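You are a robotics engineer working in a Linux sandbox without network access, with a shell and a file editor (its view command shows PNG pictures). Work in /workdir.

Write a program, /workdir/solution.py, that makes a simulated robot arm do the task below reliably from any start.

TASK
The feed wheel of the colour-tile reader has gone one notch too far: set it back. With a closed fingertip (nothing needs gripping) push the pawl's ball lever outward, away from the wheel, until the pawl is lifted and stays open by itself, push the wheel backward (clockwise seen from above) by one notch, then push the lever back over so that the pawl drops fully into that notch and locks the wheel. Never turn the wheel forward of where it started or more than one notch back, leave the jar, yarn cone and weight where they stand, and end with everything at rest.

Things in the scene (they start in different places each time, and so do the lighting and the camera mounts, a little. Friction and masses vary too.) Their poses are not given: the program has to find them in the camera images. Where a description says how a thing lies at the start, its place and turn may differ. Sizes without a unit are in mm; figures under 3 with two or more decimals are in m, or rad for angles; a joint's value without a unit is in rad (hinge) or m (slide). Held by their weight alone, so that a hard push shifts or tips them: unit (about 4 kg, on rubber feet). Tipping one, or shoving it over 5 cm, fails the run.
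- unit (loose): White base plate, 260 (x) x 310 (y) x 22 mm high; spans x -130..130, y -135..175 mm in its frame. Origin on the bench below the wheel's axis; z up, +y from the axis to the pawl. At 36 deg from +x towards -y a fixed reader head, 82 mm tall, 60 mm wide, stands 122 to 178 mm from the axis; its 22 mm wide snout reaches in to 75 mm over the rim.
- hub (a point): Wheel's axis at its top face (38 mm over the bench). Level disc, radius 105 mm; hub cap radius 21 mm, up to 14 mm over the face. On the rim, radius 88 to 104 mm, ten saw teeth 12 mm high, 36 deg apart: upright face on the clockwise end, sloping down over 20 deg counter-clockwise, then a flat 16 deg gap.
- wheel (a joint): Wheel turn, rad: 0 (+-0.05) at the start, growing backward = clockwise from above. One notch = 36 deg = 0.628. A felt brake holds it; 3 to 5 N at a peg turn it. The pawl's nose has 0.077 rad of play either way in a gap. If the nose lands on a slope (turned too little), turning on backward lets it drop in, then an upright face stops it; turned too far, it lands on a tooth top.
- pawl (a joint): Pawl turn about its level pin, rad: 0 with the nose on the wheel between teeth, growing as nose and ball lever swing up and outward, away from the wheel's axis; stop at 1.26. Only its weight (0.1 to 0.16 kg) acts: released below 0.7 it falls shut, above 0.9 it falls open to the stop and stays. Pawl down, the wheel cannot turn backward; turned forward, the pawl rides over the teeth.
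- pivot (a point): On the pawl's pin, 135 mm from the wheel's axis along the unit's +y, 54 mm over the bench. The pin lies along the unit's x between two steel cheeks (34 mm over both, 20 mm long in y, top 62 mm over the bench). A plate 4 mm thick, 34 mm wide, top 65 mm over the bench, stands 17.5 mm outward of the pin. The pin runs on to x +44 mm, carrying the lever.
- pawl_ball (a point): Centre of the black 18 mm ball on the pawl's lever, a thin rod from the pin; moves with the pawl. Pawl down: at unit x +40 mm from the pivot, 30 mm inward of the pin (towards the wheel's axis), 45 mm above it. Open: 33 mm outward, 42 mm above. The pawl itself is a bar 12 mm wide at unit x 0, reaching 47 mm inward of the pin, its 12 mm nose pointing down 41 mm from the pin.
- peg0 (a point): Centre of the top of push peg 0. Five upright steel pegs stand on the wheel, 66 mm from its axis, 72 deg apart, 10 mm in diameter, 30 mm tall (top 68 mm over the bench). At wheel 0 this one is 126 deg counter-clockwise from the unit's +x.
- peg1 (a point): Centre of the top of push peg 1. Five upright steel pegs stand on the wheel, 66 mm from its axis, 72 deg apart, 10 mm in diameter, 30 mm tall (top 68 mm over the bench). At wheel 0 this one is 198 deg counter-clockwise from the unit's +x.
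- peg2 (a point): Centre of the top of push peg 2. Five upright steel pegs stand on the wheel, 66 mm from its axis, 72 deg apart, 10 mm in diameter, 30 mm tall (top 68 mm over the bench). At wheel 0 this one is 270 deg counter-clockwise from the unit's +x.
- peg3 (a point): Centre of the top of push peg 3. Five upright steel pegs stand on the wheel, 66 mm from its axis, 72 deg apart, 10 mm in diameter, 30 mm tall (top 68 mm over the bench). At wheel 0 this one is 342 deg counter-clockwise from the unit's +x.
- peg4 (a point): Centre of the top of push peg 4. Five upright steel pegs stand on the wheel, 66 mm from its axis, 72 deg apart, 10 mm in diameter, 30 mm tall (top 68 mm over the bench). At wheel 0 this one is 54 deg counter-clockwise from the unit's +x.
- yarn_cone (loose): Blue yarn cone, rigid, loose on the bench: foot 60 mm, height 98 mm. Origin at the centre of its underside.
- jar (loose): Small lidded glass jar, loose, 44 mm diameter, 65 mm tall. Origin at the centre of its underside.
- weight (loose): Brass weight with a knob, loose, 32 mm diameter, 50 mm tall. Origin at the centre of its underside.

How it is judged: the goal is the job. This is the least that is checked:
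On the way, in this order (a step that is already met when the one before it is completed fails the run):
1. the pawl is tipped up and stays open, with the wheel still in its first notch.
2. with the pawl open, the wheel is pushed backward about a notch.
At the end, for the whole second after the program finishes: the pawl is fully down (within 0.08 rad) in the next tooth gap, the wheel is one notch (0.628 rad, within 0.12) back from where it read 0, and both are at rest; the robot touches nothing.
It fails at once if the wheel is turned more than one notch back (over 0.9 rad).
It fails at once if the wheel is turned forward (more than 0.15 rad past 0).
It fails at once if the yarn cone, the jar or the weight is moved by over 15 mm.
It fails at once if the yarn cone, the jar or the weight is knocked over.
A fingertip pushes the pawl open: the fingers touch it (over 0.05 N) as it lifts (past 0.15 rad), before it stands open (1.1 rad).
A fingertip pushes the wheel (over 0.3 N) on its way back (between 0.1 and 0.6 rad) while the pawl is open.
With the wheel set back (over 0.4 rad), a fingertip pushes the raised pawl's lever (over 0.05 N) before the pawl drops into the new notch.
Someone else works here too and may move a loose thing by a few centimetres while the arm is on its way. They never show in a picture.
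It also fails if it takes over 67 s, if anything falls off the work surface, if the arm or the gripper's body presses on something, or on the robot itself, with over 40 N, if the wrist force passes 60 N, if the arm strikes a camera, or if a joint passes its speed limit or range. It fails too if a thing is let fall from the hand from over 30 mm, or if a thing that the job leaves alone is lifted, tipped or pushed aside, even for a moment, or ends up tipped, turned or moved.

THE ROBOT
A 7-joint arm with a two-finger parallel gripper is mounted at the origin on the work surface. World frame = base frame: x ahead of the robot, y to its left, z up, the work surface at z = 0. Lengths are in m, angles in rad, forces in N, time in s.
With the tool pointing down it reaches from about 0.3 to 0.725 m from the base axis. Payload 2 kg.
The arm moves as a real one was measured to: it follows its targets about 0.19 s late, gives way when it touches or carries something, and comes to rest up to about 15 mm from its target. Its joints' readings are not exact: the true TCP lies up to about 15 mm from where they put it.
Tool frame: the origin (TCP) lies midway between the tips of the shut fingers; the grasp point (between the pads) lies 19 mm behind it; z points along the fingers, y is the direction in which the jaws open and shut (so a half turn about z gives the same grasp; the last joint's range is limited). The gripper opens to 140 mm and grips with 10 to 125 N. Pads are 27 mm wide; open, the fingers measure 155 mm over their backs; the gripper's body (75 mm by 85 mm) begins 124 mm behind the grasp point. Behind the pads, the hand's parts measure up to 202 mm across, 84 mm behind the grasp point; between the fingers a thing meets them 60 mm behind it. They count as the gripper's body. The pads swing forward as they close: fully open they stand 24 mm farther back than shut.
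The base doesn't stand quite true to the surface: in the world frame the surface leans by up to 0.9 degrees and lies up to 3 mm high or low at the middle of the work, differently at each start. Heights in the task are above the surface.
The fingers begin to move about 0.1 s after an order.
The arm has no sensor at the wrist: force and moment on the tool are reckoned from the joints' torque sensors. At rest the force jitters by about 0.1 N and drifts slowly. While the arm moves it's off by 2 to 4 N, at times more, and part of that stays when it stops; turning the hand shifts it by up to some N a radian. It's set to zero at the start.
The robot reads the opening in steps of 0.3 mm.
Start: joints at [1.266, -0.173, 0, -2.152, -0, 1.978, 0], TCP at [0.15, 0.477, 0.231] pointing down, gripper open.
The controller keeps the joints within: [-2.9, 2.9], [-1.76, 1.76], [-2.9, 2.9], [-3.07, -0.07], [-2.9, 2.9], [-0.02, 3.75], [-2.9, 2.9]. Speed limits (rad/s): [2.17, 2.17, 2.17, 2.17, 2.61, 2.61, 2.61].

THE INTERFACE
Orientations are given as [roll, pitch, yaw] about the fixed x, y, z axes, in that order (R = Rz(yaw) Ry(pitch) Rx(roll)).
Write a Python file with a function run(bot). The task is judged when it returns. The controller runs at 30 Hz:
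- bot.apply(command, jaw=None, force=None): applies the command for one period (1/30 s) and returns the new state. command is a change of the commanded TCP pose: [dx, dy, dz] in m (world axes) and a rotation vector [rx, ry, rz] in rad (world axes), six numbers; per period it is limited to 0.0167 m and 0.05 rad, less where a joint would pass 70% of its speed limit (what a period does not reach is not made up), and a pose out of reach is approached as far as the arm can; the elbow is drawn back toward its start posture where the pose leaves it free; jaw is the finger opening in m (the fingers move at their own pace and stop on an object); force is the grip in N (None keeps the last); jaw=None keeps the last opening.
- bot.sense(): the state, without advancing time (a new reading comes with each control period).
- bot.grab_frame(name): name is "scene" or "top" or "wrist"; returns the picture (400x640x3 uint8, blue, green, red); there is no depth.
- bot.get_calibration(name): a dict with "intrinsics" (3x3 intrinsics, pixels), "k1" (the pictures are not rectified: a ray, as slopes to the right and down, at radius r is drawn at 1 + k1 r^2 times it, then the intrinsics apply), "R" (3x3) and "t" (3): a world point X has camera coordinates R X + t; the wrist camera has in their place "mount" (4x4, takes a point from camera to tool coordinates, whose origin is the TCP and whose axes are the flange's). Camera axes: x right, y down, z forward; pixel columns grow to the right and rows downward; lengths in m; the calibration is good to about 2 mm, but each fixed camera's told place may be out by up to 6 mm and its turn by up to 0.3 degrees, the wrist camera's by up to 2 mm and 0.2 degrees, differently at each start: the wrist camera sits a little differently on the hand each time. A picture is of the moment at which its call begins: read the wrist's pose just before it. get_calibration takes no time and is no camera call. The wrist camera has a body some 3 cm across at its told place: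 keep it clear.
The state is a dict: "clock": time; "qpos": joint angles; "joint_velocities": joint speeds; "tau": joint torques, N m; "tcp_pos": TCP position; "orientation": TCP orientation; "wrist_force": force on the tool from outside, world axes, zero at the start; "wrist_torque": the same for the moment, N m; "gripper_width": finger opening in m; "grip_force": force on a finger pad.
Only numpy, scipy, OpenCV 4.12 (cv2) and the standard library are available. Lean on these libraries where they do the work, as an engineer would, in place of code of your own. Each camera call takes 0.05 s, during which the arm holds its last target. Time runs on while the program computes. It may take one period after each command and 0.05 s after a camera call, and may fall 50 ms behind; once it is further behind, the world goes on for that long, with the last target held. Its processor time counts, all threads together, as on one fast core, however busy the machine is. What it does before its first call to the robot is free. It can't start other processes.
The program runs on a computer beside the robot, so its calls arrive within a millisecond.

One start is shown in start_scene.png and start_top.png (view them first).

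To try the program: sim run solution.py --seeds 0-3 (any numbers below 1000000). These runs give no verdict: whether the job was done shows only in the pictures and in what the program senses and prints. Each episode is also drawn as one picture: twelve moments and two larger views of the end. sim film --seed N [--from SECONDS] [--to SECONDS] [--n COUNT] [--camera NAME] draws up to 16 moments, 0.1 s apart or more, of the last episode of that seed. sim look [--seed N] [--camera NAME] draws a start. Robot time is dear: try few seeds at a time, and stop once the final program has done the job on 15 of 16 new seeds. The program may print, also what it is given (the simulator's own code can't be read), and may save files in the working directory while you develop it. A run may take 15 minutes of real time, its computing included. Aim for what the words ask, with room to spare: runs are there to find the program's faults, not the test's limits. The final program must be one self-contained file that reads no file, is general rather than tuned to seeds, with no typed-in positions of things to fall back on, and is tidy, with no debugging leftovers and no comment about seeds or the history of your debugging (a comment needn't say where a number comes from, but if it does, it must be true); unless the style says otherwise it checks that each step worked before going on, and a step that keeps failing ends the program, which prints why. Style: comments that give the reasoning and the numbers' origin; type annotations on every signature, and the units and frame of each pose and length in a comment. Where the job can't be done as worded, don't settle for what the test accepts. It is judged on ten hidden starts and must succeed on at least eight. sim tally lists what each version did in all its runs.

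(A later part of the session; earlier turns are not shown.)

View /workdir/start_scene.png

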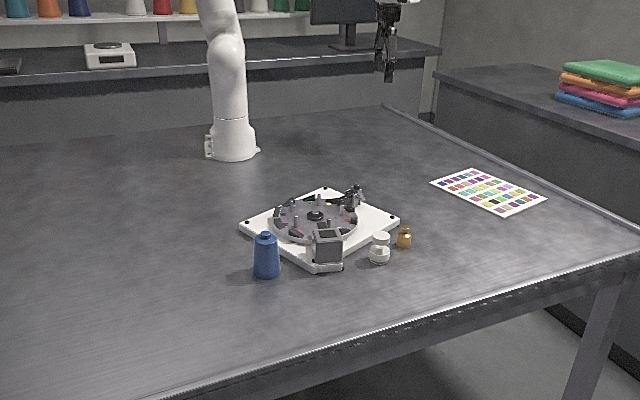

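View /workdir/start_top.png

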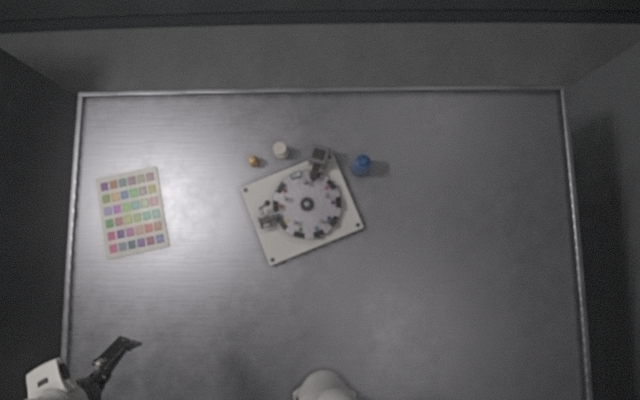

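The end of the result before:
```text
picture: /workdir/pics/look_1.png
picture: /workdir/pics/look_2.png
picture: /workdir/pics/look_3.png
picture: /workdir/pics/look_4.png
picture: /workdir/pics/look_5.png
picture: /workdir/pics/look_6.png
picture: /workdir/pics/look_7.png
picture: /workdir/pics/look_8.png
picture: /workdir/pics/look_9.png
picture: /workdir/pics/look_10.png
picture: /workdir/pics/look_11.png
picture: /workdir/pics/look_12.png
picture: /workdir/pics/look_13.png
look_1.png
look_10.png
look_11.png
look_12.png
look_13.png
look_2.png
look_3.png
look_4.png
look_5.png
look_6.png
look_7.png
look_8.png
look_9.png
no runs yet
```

```bash
cd /workdir; python3 -c "
import cv2,numpy as np
im=[cv2.imread(f'pics/look_{i}.png') for i in range(1,14)]
print([i.shape for i in im])
cv2.imwrite('m_top.png',np.vstack([np.hstack(im[i:i+3:2]) for i in (0,4,8)]))
cv2.imwrite('m_scene.png',np.vstack([np.hstack(im[i+1:i+4:2]) for i in (0,4,8)]))
"
```

View /workdir/m_top.png

View /workdir/m_scene.png

View /workdir/pics/look_13.png

```text
[(400, 640, 3), (400, 640, 3), (400, 640, 3), (400, 640, 3), (400, 640, 3), (400, 640, 3), (400, 640, 3), (400, 640, 3), (400, 640, 3), (400, 640, 3), (400, 640, 3), (400, 640, 3), (400, 640, 3)]
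```

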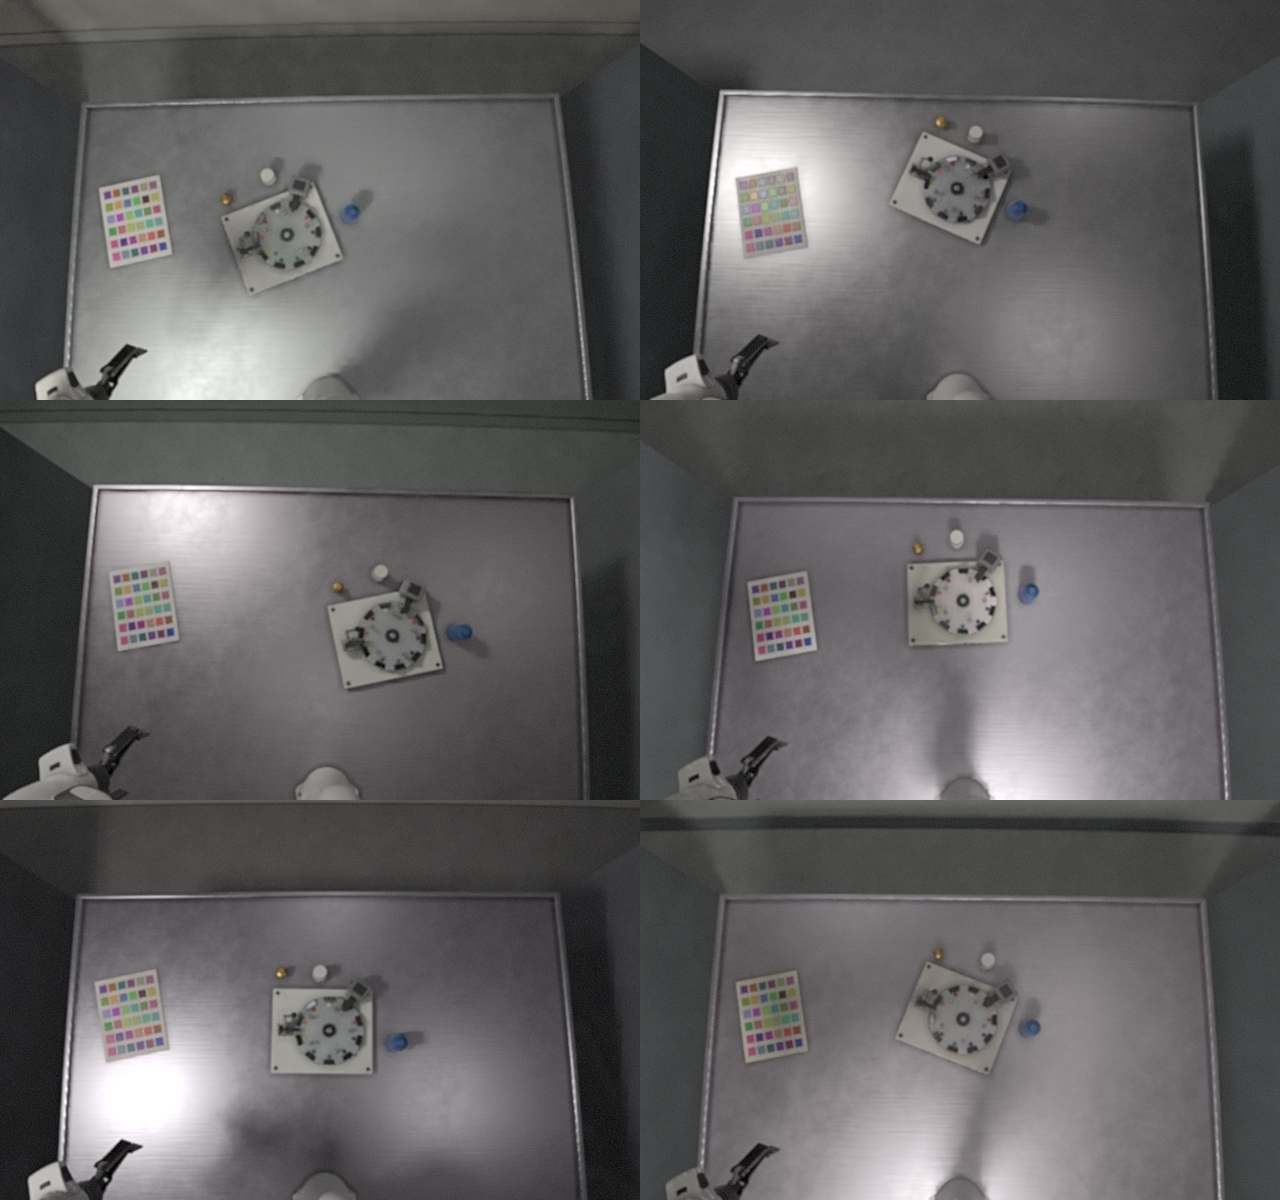

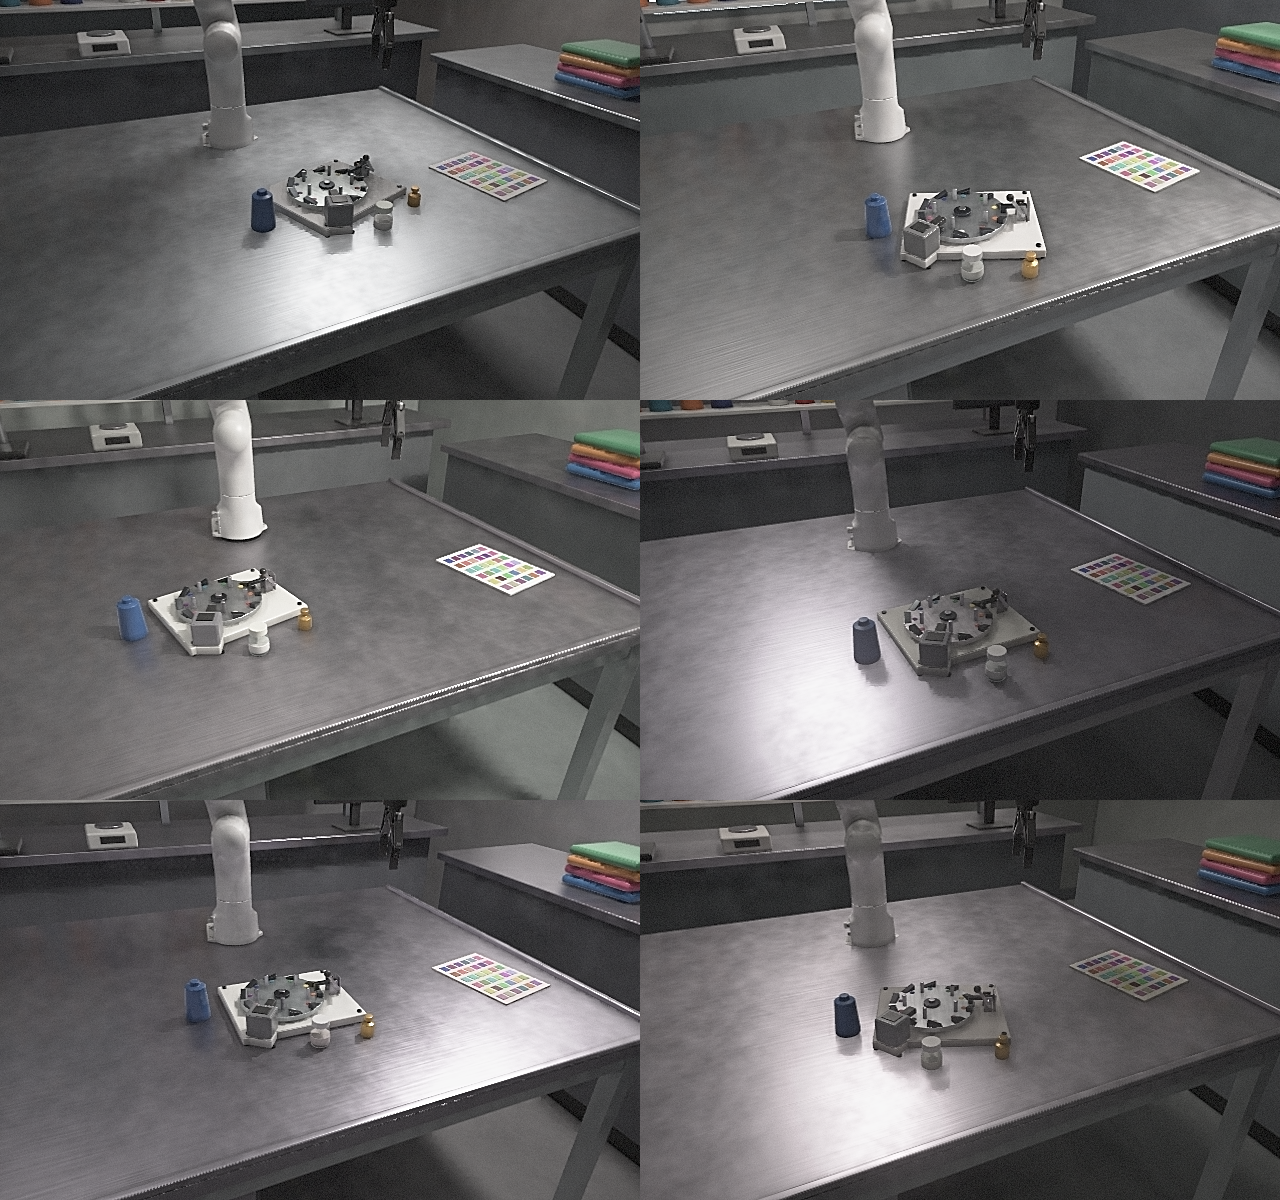

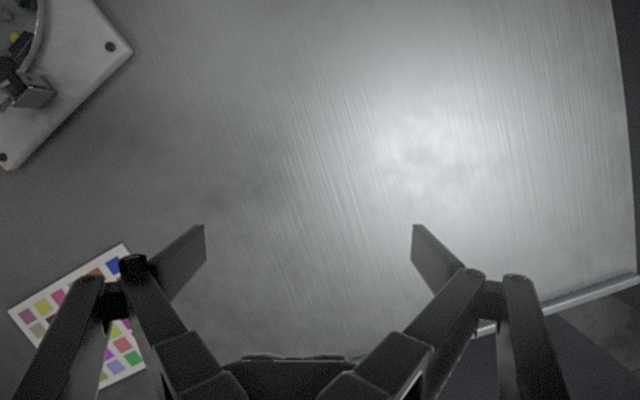

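```bash
cd /workdir; mkdir -p data; cat > probe.py <<'E'
import numpy as np, cv2, pickle
from scipy.spatial.transform import Rotation as Ro
def run(bot):
    np.set_printoptions(precision=4,suppress=True)
    cal={n:bot.get_calibration(n) for n in ('top','scene','wrist')}
    print(cal); s=bot.sense(); print(s)
    out={'cal':cal,'top':bot.grab_frame('top'),'scene':bot.grab_frame('scene'),'shots':[],'log':[]}
    p=np.array(s['tcp_pos']);R=Ro.from_euler('xyz',s['orientation'])
    def go(q,Rq,T,hold=0.8):
        nonlocal p,R
        n=int(T*30);dp=np.array(q)-p;dr=(Rq*R.inv()).as_rotvec();pu=0;p0=p.copy()
        for i in range(1,n+1+int(hold*30)):
            t=min(1,i/n);u=t*t*(3-2*t)
            s=bot.apply(np.r_[dp,dr]*(u-pu),jaw=0.0);pu=u
            out['log'].append((p0+dp*u,s))
        p=np.array(q,float);R=Rq
        s=bot.sense();print(q,np.array(s['tcp_pos'])-p,s['orientation'],s['qpos'],s['wrist_force'],s['gripper_width'])
        out['shots'].append((s,bot.grab_frame('wrist'),bot.grab_frame('scene'),bot.grab_frame('top')))
    D=lambda y:Ro.from_euler('xyz',[np.pi,0,y])
    y0=s['orientation'][2]
    go([0.42,0.08,0.25],D(0),2.5)
    go([0.42,0.08,0.17],D(0),1)
    go([0.42,0.08,0.12],D(0),1)
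    go([0.46,0.15,0.12],D(0),1)
    go([0.46,0.15,0.12],D(1.57),2)
    go([0.46,0.15,0.12],D(-1.57),3)
    pickle.dump(out,open('data/probe.pkl','wb'))
E
sim run probe.py --seeds 1
```

```text
seed 1: ran (17.6 s)
  peaks (forces smoothed over 0.04 s; joint_speed as a share of its limit): {'wrist_N': 0.86, 'joint_speed': 0.57}
  printed:
    {'top': {'intrinsics': array([[392.3571,   0.    , 320.0342],
           [  0.    , 392.3571, 196.8663],
           [  0.    ,   0.    ,   1.    ]]), 'k1': -0.039819205217080225, 'R': array([[-0.02  , -0.9998, -0.0026],
           [-0.9905,  0.0202, -0.1359],
           [ 0.1359, -0.0001, -0.9907]]), 't': array([0.0303, 0.603 , 1.1677])}, 'scene': {'intrinsics': array([[488.6348,   0.    , 311.2831],
           [  0.    , 488.6348, 194.4766],
           [  0.    ,   0.    ,   1.    ]]), 'k1': 0.020439185753928352, 'R': array([[ 0.4168,  0.909 ,  0.0028],
           [ 0.4187, -0.1892, -0.8882],
           [-0.8069,  0.3713, -0.4594]]), 't': array([-0.2703, -0.1762,  1.6395])}, 'wrist': {'intrinsics': array([[311.463 ,   0.    , 320.3918],
           [  0.    , 311.463 , 198.824 ],
           [  0.    ,   0.    ,   1.    ]]), 'k1': -0.06076191768540093, 'mount': array([[-0.001 ,  0.9738,  0.2275, -0.076 ],
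           [-1.    , -0.0009, -0.0006, -0.0077],
           [-0.0004, -0.2275,  0.9738, -0.2235],
           [ 0.    ,  0.    ,  0.    ,  1.    ]])}}
    {'clock': 0.0, 'qpos': array([ 1.266 , -0.1733,  0.    , -2.1512,  0.    ,  1.9785, -0.    ]), 'joint_velocities': array([-0.0013, -0.0002,  0.0014,  0.0008,  0.0006,  0.002 ,  0.0007]), 'tau': array([ -0.3453, -25.4411,  -0.5132,  23.8624,   0.6874,   2.5454,
            -0.0177]), 'tcp_pos': array([0.1501, 0.4772, 0.2314]), 'orientation': array([-3.1416, -0.0005,  1.266 ]), 'wrist_force': array([0., 0., 0.]), 'wrist_torque': array([ 0.0061, -0.0139,  0.0041]), 'grip_force': 0.0, 'gripper_width': 0.140044}
    [0.42, 0.08, 0.25] [-0.0029 -0.0051 -0.0037] [ 3.1279 -0.0022  0.0133] [ 0.4563 -0.4299 -0.2356 -2.3466 -0.1186  1.9239  0.2695] [-3.9092  1.6845  0.528 ] 0.0
    [0.42, 0.08, 0.17] [-0.001  -0.0057  0.0006] [ 3.1171  0.0092 -0.0059] [ 0.3319 -0.3385 -0.1344 -2.4708 -0.078   2.1196  0.2524] [-2.8779  1.0514  1.3887] 0.0
    [0.42, 0.08, 0.12] [-0.0011 -0.0052  0.0008] [ 3.1186  0.0096 -0.0048] [ 0.2701 -0.2656 -0.0794 -2.5427 -0.0539  2.2631  0.2331] [-2.1116  1.2775  0.919 ] 0.0
    [0.46, 0.15, 0.12] [-0.0026 -0.0094 -0.0022] [ 3.1235 -0.0018  0.0217] [ 0.2921 -0.1124  0.0163 -2.3921 -0.0211  2.2762  0.3004] [-3.704   0.6358  0.5556] 0.0
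    [0.46, 0.15, 0.12] [-0.0037 -0.0054 -0.0022] [3.1407 0.0126 1.5596] [ 0.3482 -0.1124 -0.034  -2.3918 -0.0211  2.2762 -1.2315] [ 1.473  -0.2384 -0.7337] 0.0
    [0.46, 0.15, 0.12] [-0.0032 -0.0074 -0.0024] [-3.1407 -0.0184 -1.5171] [ 0.2427 -0.1119  0.0698 -2.3918 -0.0134  2.2762  1.8378] [-3.99    3.9005 -0.484 ] 0.0
seed 1 drawn, picture: /workdir/pics/film_1_1.png
1 run
```

```bash
cd /workdir; python3 -c "
import cv2,numpy as np,pickle
d=pickle.load(open('data/probe.pkl','rb'))
im=[s[1] for s in d['shots']]
cv2.imwrite('m.png',np.vstack([np.hstack(im[i:i+2]) for i in (0,2,4)]))
cv2.imwrite('m2.png',cv2.resize(im[2][:,100:540],None,fx=3,fy=3,interpolation=cv2.INTER_CUBIC))
"; python3 -c "import matplotlib; print(matplotlib.__version__)"
```

View /workdir/m.png

View /workdir/m2.png

View /workdir/pics/film_1_1.png

```text
Traceback (most recent call last):
  File "<string>", line 1, in <module>
    import matplotlib; print(matplotlib.__version__)
    ^^^^^^^^^^^^^^^^^
ModuleNotFoundError: No module named 'matplotlib'
```

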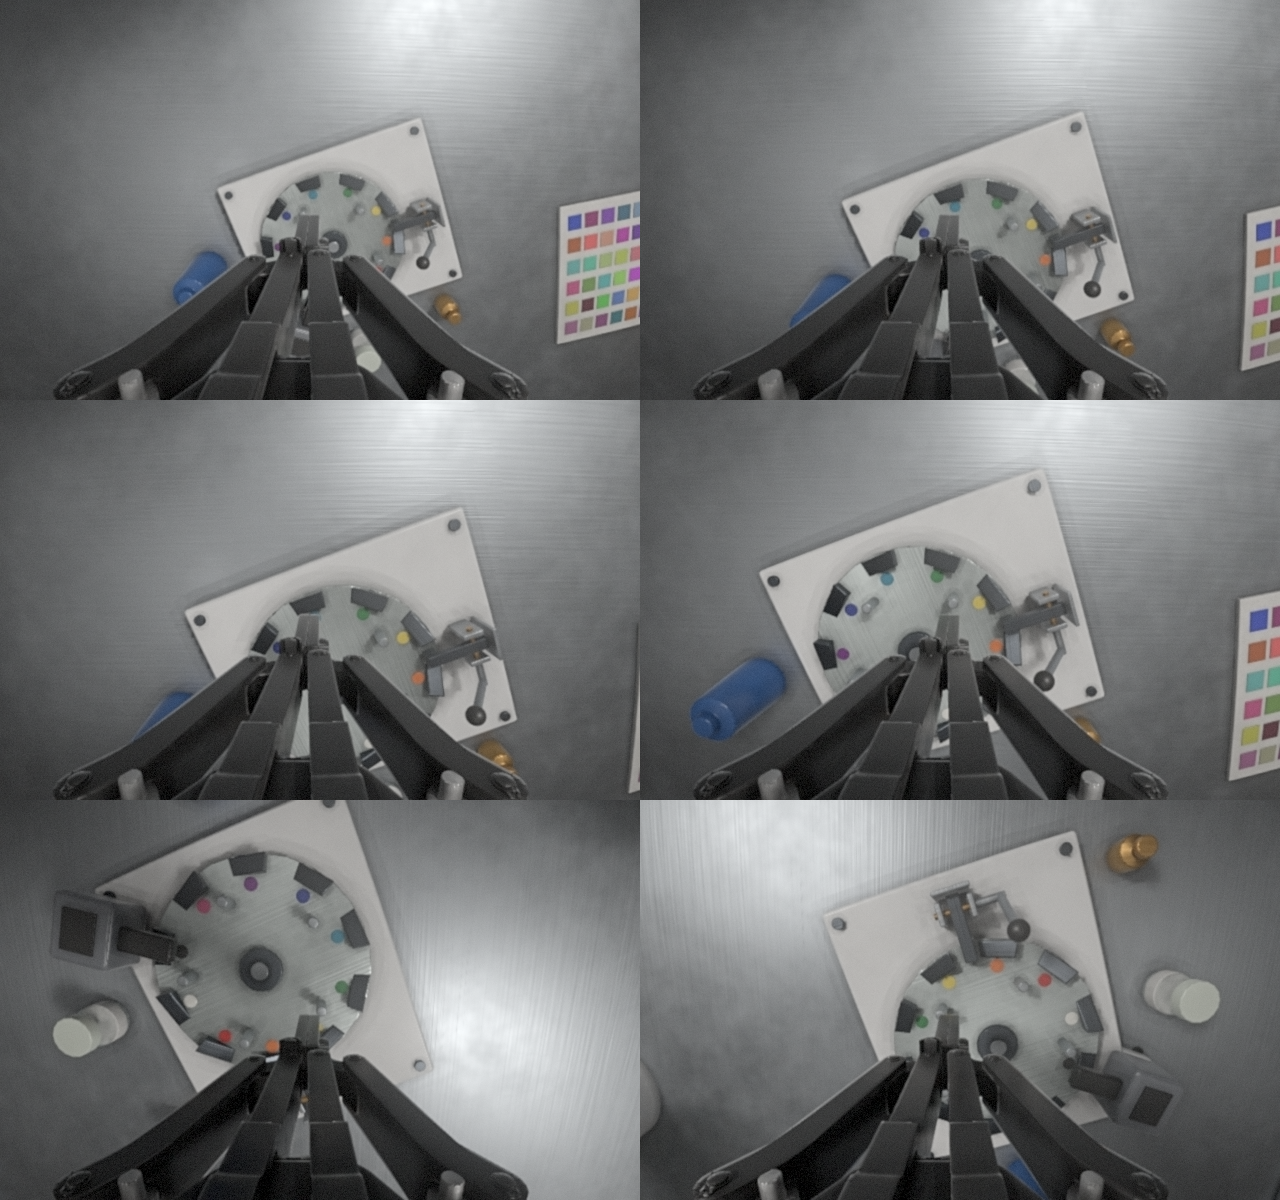

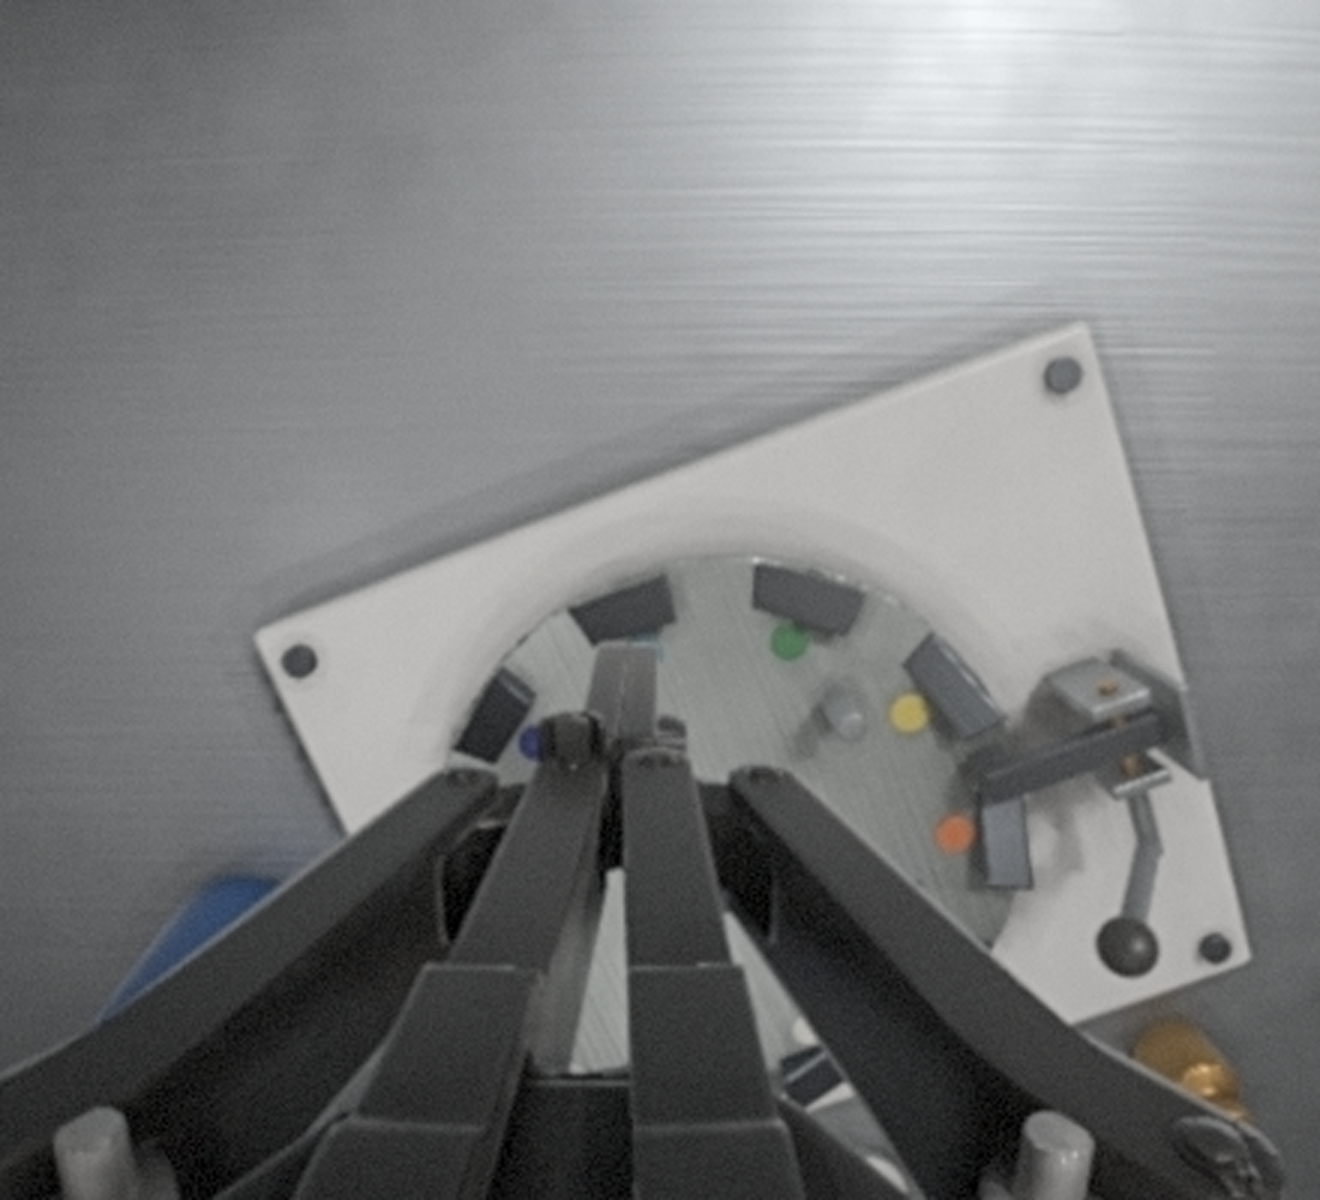

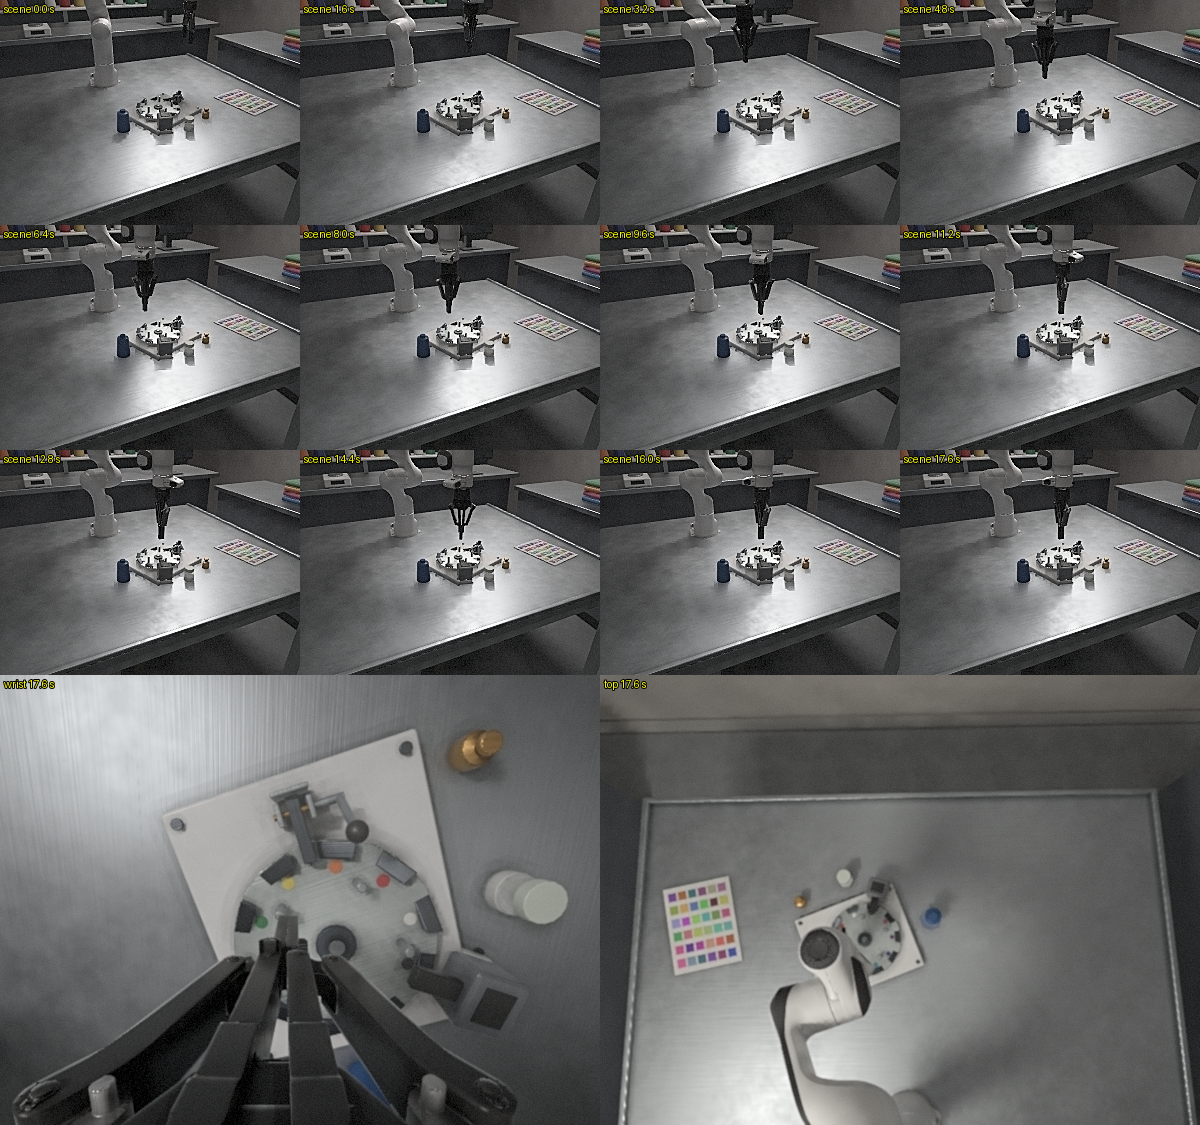

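```bash
cd /workdir; cat > meas.py <<'E'
import cv2,numpy as np,pickle
from scipy.spatial.transform import Rotation as Ro
from scipy.optimize import least_squares
np.set_printoptions(precision=4,suppress=True,linewidth=150)
d=pickle.load(open('data/probe.pkl','rb'))
for i,(c,s) in enumerate(d['log'][:260]):
    if i%6==0: print(i,c,(s['tcp_pos']-c)*1000,s['wrist_force'])
im=[s[1] for s in d['shots']]
cv2.imwrite('m.png',cv2.resize(im[5][10:340,170:560],None,fx=3.5,fy=3.5,interpolation=cv2.INTER_CUBIC))
cv2.imwrite('m2.png',cv2.resize(im[4][0:330,40:450],None,fx=3.5,fy=3.5,interpolation=cv2.INTER_CUBIC))
E
python3 meas.py
```

View /workdir/m.png

View /workdir/m2.png

```text
0 [0.1503 0.477  0.2314] [-0.1352  0.223   0.0052] [-0.0418  0.0121 -0.0871]
6 [0.1567 0.4675 0.2318] [-6.28    9.6081 -0.4749] [-0.2949  0.6878 -0.053 ]
12 [0.1716 0.4455 0.2328] [-13.4554  26.3671  -3.4645] [-1.4918  1.3713  0.5477]
18 [0.1933 0.4136 0.2343] [-17.2749  40.1379  -6.3612] [-2.1015  1.8864 -0.9058]
24 [0.2201 0.3742 0.2362] [-20.8602  49.7655  -6.0927] [-1.7849  1.9582 -0.7198]
30 [0.2503 0.3297 0.2383] [-22.5357  53.795   -5.0678] [-0.5403  1.578   0.5544]
36 [0.2824 0.2826 0.2405] [-22.8297  54.3594  -4.516 ] [-0.7393 -0.0982  0.7977]
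42 [0.3145 0.2352 0.2427] [-22.389  52.463  -4.249] [-1.1621  2.2034  0.1217]
48 [0.3452 0.1901 0.2448] [-21.2361  48.6711  -3.9968] [-2.1647  1.5641  0.39  ]
54 [0.3727 0.1497 0.2467] [-19.8783  42.9172  -4.7378] [-1.1159  1.1243 -0.2101]
60 [0.3953 0.1164 0.2483] [-21.8583  34.1686  -7.0398] [-3.3929  1.0232 -0.71  ]
66 [0.4114 0.0926 0.2494] [-20.4763  25.2348  -4.7789] [-2.6469  0.4157 -0.2863]
72 [0.4194 0.0808 0.25  ] [-13.9258  13.533   -3.3934] [-3.6106  0.8725 -0.5386]
78 [0.42 0.08 0.25] [-6.0729  1.5763 -3.8922] [-3.7773  1.3443 -0.9989]
84 [0.42 0.08 0.25] [-3.8878 -1.3654 -4.4214] [-4.1426  1.5473 -0.2521]
90 [0.42 0.08 0.25] [-3.4991 -2.4485 -4.1586] [-3.8873  2.0835  0.2474]
96 [0.42 0.08 0.25] [-3.0479 -4.4629 -3.7752] [-3.9306  1.7573 -0.0325]
102 [0.42   0.08   0.2461] [-2.8337 -6.107   0.1664] [-2.7912  2.4006 -0.3163]
108 [0.42   0.08   0.2293] [-2.9879 -6.245  15.052 ] [-3.2696  2.0073  0.6405]
114 [0.42  0.08  0.206] [-0.3365 -5.685  25.4334] [-2.7112  2.0158 -0.1931]
120 [0.42  0.08  0.184] [ 0.0911 -5.4711 23.0416] [-3.626   1.7152  0.7915]
126 [0.42  0.08  0.171] [-0.581  -5.5397 13.2313] [-2.5451 -0.0187  0.1191]
132 [0.42 0.08 0.17] [-1.3617 -5.841   1.387 ] [-3.4062  0.9519  0.2147]
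138 [0.42 0.08 0.17] [-1.161  -5.811   0.0932] [-2.8702  0.9139  1.2998]
144 [0.42 0.08 0.17] [-1.028  -5.7372  0.3484] [-3.0061  0.9209  1.2249]
150 [0.42 0.08 0.17] [-1.0152 -5.6936  0.5521] [-2.8681  1.2018  1.2592]
156 [0.42   0.08   0.1676] [-0.9934 -5.7432  3.1998] [-2.9458  0.9831  1.541 ]
162 [0.42  0.08  0.157] [-0.5991 -5.4008 11.9916] [-2.933   0.5903  1.8157]
168 [0.42   0.08   0.1425] [-0.5567 -5.1859 16.7377] [-3.0209  0.293   1.8037]
174 [0.42   0.08   0.1288] [-0.8868 -5.1219 15.3735] [-3.4202  1.445   0.8348]
180 [0.42   0.08   0.1206] [-1.2041 -5.1265  9.3361] [-2.922   1.6923  0.3106]
186 [0.42 0.08 0.12] [-1.4427 -5.2339  1.6991] [-1.4593  1.2281  0.4806]
192 [0.42 0.08 0.12] [-1.18   -5.2056  0.6451] [-2.1645  1.4326  1.0325]
198 [0.42 0.08 0.12] [-1.0904 -5.1731  0.7277] [-1.7866  1.4562  1.0259]
204 [0.42 0.08 0.12] [-1.0834 -5.1519  0.7673] [-1.9463  1.2458  1.095 ]
210 [0.4219 0.0834 0.12  ] [-3.0073 -8.5401  0.8242] [-2.2772  1.0958  1.1418]
216 [0.4304 0.0981 0.12  ] [-10.7571 -19.3421   0.6699] [-2.108  -0.4323  1.477 ]
222 [0.442  0.1185 0.12  ] [-18.2904 -27.3749   0.1388] [-2.2383 -0.9963  1.083 ]
228 [0.453  0.1377 0.12  ] [-18.1665 -29.0915   1.2186] [-2.8182 -0.3964  0.5452]
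234 [0.4595 0.1491 0.12  ] [-12.7775 -21.5052   0.8317] [-3.1793  0.8199  0.5783]
240 [0.46 0.15 0.12] [ -5.3836 -10.9865  -0.9766] [-3.2777  0.5364  0.0805]
246 [0.46 0.15 0.12] [-2.9236 -9.4941 -2.3499] [-3.5311  0.7511  0.2679]
252 [0.46 0.15 0.12] [-2.6279 -9.3963 -2.2924] [-3.9988  0.7707  0.4674]
258 [0.46 0.15 0.12] [-2.5677 -9.3893 -2.2459] [-3.7329  0.4635  0.5739]
```

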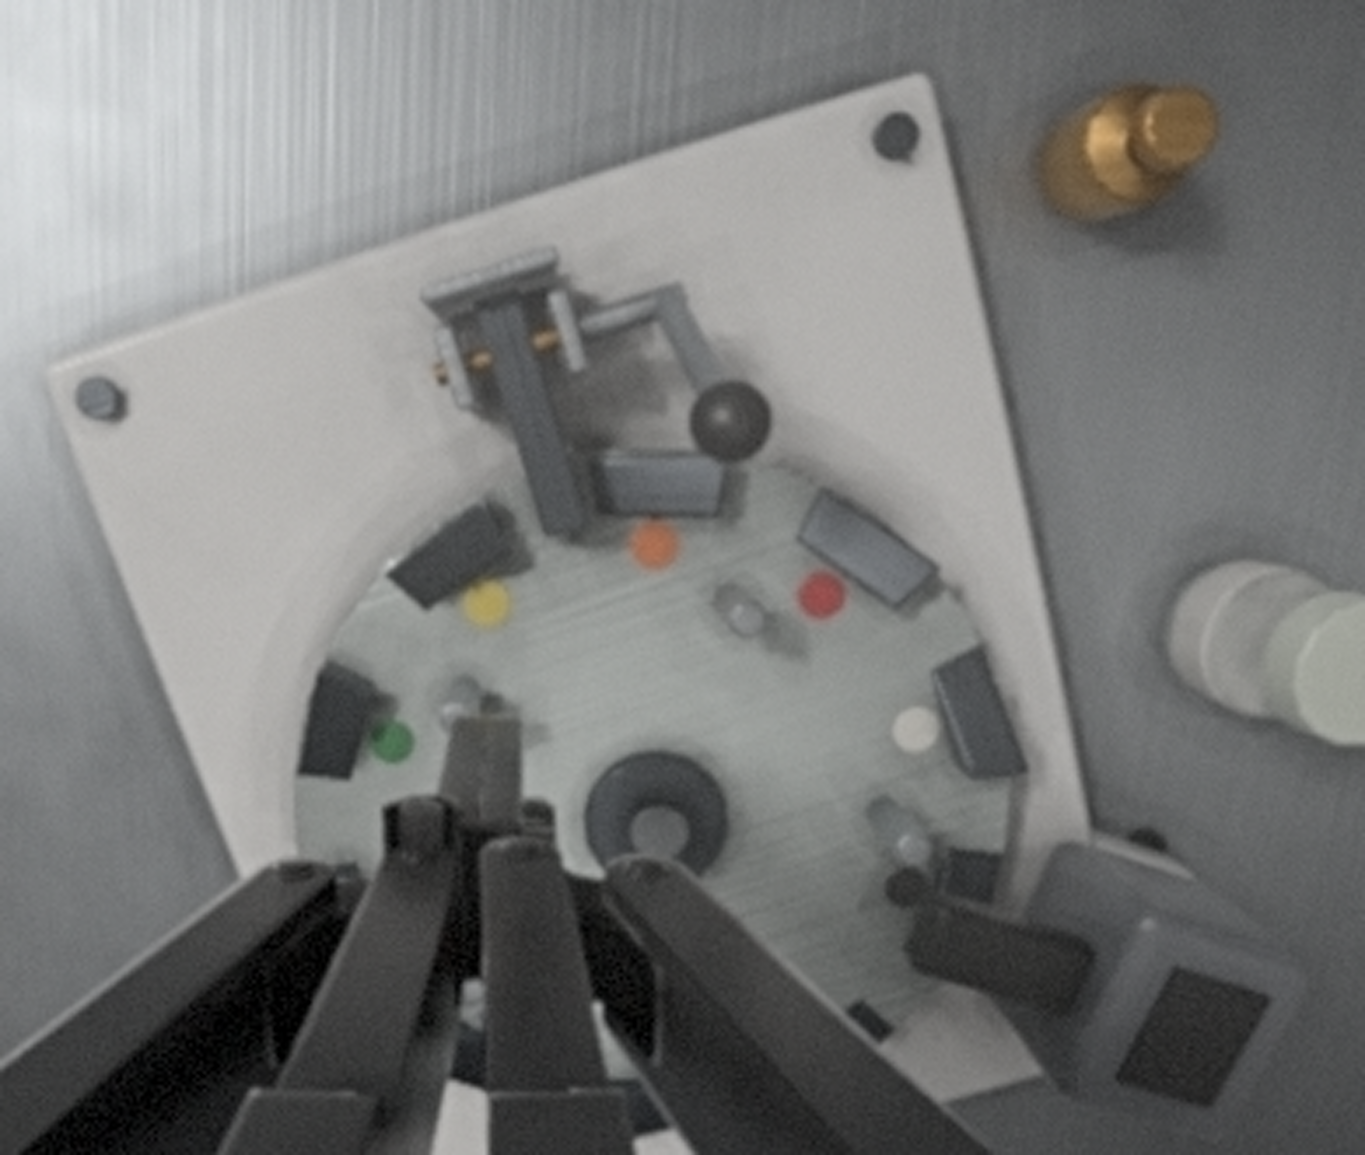

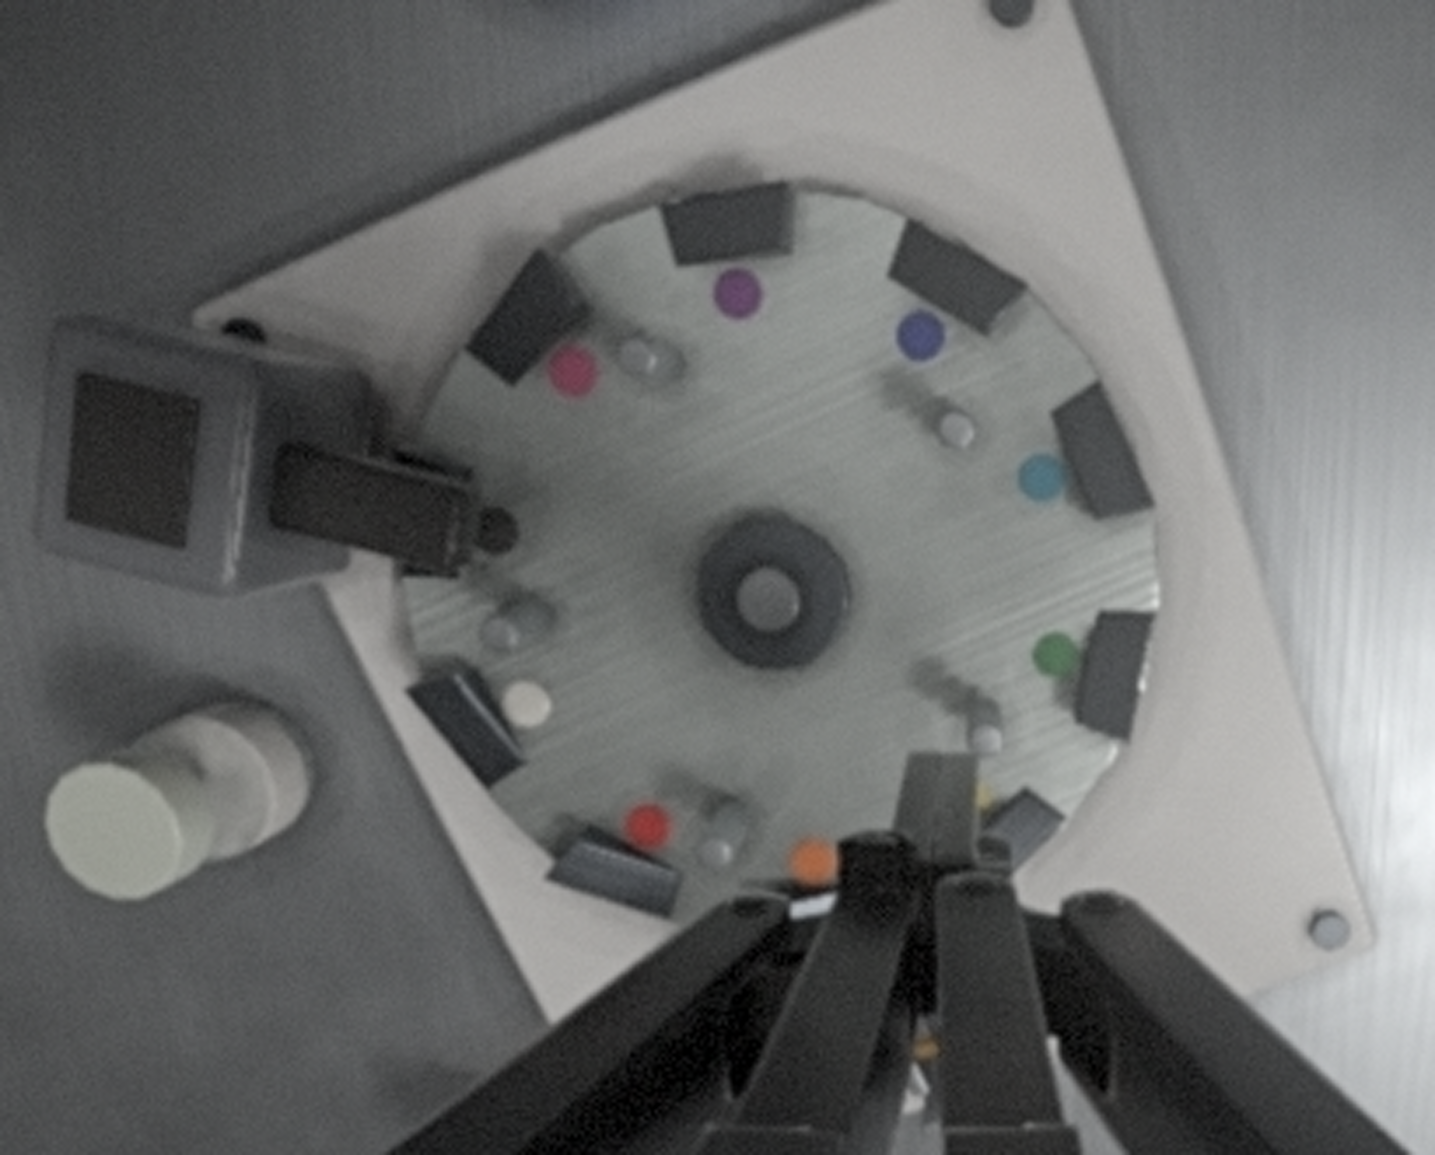

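```bash
cd /workdir; cat > meas.py <<'E'
import cv2,numpy as np,pickle
from scipy.spatial.transform import Rotation as Ro
from scipy.optimize import least_squares
np.set_printoptions(precision=4,suppress=True,linewidth=150)
d=pickle.load(open('data/probe.pkl','rb'))
c=d['cal']['wrist'];K=c['intrinsics'];k1=c['k1'];M=c['mount']
def T(R,t):
    a=np.eye(4);a[:3,:3]=R;a[:3,3]=t;return a
def proj(Tcu,P):
    q=P@Tcu[:3,:3].T+Tcu[:3,3];s=q[:,:2]/q[:,2:];s=s*(1+k1*(s**2).sum(1,keepdims=True));return s*K[0,0]+K[:2,2]
def back(Tuc,uv,z,ax=2):
    s=cv2.undistortPoints(np.array(uv,float).reshape(-1,1,2),K,np.array([k1,0,0,0])).reshape(-1,2)
    r=np.c_[s,np.ones(len(s))]@Tuc[:3,:3].T;o=Tuc[:3,3];return o+r*((z-o[ax])/r[:,ax])[:,None]
from scipy.ndimage import map_coordinates
C=np.array([[-.13,-.135],[.13,-.135],[.13,.175],[-.13,.175]])
outs=[]
for i,(s,im,_,_) in enumerate(d['shots']):
    Twc=T(Ro.from_euler('xyz',s['orientation']).as_matrix(),s['tcp_pos'])@M
    if i==0:
        uv=np.array([[217,188],[421,118],[462,277]]);P=np.c_[C[[0,3,2]],[.022]*3]
        f=lambda x:np.linalg.inv(Twc)@T(Ro.from_euler('xyz',[x[4],x[5],x[3]]).as_matrix(),x[:3])
        x=least_squares(lambda x:np.r_[(proj(f(x),P)-uv).ravel(),x[4:]*100],[.45,.08,0,.3,0,0]).x
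    g=cv2.GaussianBlur(im.mean(2),(0,0),.7)
    P=[];N=[]
    for k in range(4):
        a,b=C[k],C[(k+1)%4];t=np.linspace(.04,.96,40)[:,None];P+=list(np.c_[a+(b-a)*t,np.full(40,.022)]);e=(b-a)/np.linalg.norm(b-a);N+=[[e[1],-e[0],0]]*40
    P=np.array(P);N=np.array(N)
    for rng in (10,5,3):
        u=proj(f(x),P);tg=proj(f(x),P+np.cross([0,0,1],N)*1e-3)-u;tg/=np.linalg.norm(tg,axis=1)[:,None];n=np.c_[tg[:,1],-tg[:,0]]
        n*=np.sign(((proj(f(x),P+N*1e-3)-u)*n).sum(1))[:,None]
        o=np.arange(-rng,rng+.01,.1);q=u[:,None]+n[:,None]*o[:,None]
        pr=map_coordinates(g,[q[...,1],q[...,0]],order=3);gr=-np.gradient(pr,axis=1)*10
        j=gr.argmax(1);ok=(gr.max(1)>4)&(u[:,1]<235+np.abs(u[:,0]-305)*.45)&(u[:,1]>3);m=u+n*o[j][:,None]
        r=least_squares(lambda x:np.r_[((proj(f(x),P)-m)*n).sum(1)[ok],x[4:]*50],x,loss='cauchy',f_scale=.3);x=r.x
    print(i,x,ok.sum(),np.median(abs(r.fun)))
    Tuc=np.linalg.inv(f(x))
    lab=cv2.cvtColor(im,cv2.COLOR_BGR2LAB).astype(float);ch=np.hypot(lab[...,1]-128,lab[...,2]-128)
    nn,L,st,ce=cv2.connectedComponentsWithStats((ch>14).astype('u1'))
    for k in range(1,nn):
        p=back(Tuc,ce[k],.0385)[0];rr=np.hypot(*p[:2])
        if st[k,4]>30 and .06<rr<.09: print('   ',round(rr*1000,1),round(np.degrees(np.arctan2(p[1],p[0])),1),st[k,4],lab[int(ce[k][1]),int(ce[k][0])]-[0,128,128])
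    gx,gy=np.meshgrid(np.arange(-.15,.15,.0005),np.arange(.19,-.15,-.0005))
    z=np.where(np.hypot(gx,gy)<.107,.038,.022)
    u=proj(f(x),np.c_[gx.ravel(),gy.ravel(),z.ravel()]).reshape(*gx.shape,2).astype('f4')
    o=cv2.remap(im,u,None,cv2.INTER_CUBIC)
    px=lambda a,b:(int((a+.15)/.0005),int((.19-b)/.0005))
    for k in range(10):
        for aa in (98,118):
            a=np.radians(aa+36*k);cv2.line(o,px(.088*np.cos(a),.088*np.sin(a)),px(.104*np.cos(a),.104*np.sin(a)),(0,255,0))
    for sx in(-.118,.118):
        for sy in(-.123,.163): cv2.circle(o,px(sx,sy),11,(0,0,255))
    cv2.circle(o,px(0,0),42,(0,0,255));cv2.circle(o,px(0,0),210,(0,0,255))
    outs.append(o)
    if i==5: print('ball',back(Tuc,[170+730/3.5-.36,10+420/3.5-.36],.099))
cv2.imwrite('m.png',np.hstack([outs[3],outs[4],outs[5]]))
print(back(M,[[299,215],[319,215],[280,238],[329,239],[250,256],[365,256],[55,385],[528,385]],-.0135,0))
print(proj(np.linalg.inv(M),np.array([[-.0135,-.0075,0],[-.0135,.0075,0],[0,0,0]])))
E
python3 meas.py
```

View /workdir/m.png

```text
0 [ 0.5073  0.0978  0.003   0.348  -0.0221 -0.0051] 105 0.09341090195362581
    77.4 145.7 38 [125. -18.  11.]
    78.4 109.1 74 [177.  -4.  33.]
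    78.1 -140.7 40 [ 90.   9. -24.]
    79.5 73.0 59 [138.  20.  25.]
1 [ 0.5053  0.1015  0.0032  0.3529 -0.0249 -0.0093] 98 0.0928081386344401
    77.2 145.8 59 [126. -19.  12.]
    78.2 108.8 106 [171.  -4.  36.]
    78.0 -140.7 67 [ 86.  11. -27.]
    79.5 72.9 92 [135.  21.  27.]
2 [ 0.5043  0.1029  0.003   0.3569  0.0002 -0.0061] 91 0.09852731082662365
    78.6 144.4 88 [121. -19.  13.]
    80.3 108.8 145 [168.  -3.  37.]
    78.6 -140.3 35 [ 67.   8. -20.]
    81.4 73.7 126 [132.  23.  28.]
3 [ 0.5048  0.1058  0.0029  0.3591 -0.0524 -0.0063] 105 0.07876780000333805
    75.7 147.8 99 [126. -20.  13.]
    78.1 -175.2 38 [131. -10. -11.]
    75.3 109.5 155 [173.  -4.  37.]
    80.4 -139.5 96 [ 94.  11. -27.]
    77.1 71.5 131 [138.  23.  29.]
    82.0 -104.9 101 [ 87.  26. -20.]
4 [ 0.5056  0.1075  0.0041  0.3488 -0.0284  0.0152] 94 0.1104503606465752
    80.4 -106.0 107 [ 90.  17. -14.]
    80.5 -141.5 97 [ 88.   7. -20.]
    79.9 -70.5 118 [85. 25. -1.]
    79.5 147.8 77 [119. -17.  11.]
    79.0 38.5 140 [95. 36. 19.]
    78.9 75.0 140 [128.  22.  29.]
5 [ 0.5022  0.1033  0.004   0.3574 -0.023  -0.0481] 93 0.0982609847003644
    79.6 71.7 139 [131.  21.  25.]
    77.0 108.3 154 [168.  -3.  35.]
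    81.4 36.6 129 [107.  30.  14.]
    75.9 146.4 87 [115. -20.  13.]
ball [[0.0465 0.1054 0.099 ]]
[[-0.0135  0.0077 -0.0073]
 [-0.0135 -0.0068 -0.0072]
 [-0.0135  0.0154 -0.0548]
 [-0.0135 -0.0127 -0.0563]
 [-0.0135  0.0271 -0.0805]
 [-0.0135 -0.0299 -0.0803]
 [-0.0135  0.0595 -0.1633]
 [-0.0135 -0.0601 -0.1619]]
[[319.997  212.3025]
 [299.8546 212.2818]
 [310.0481 229.5274]]
```

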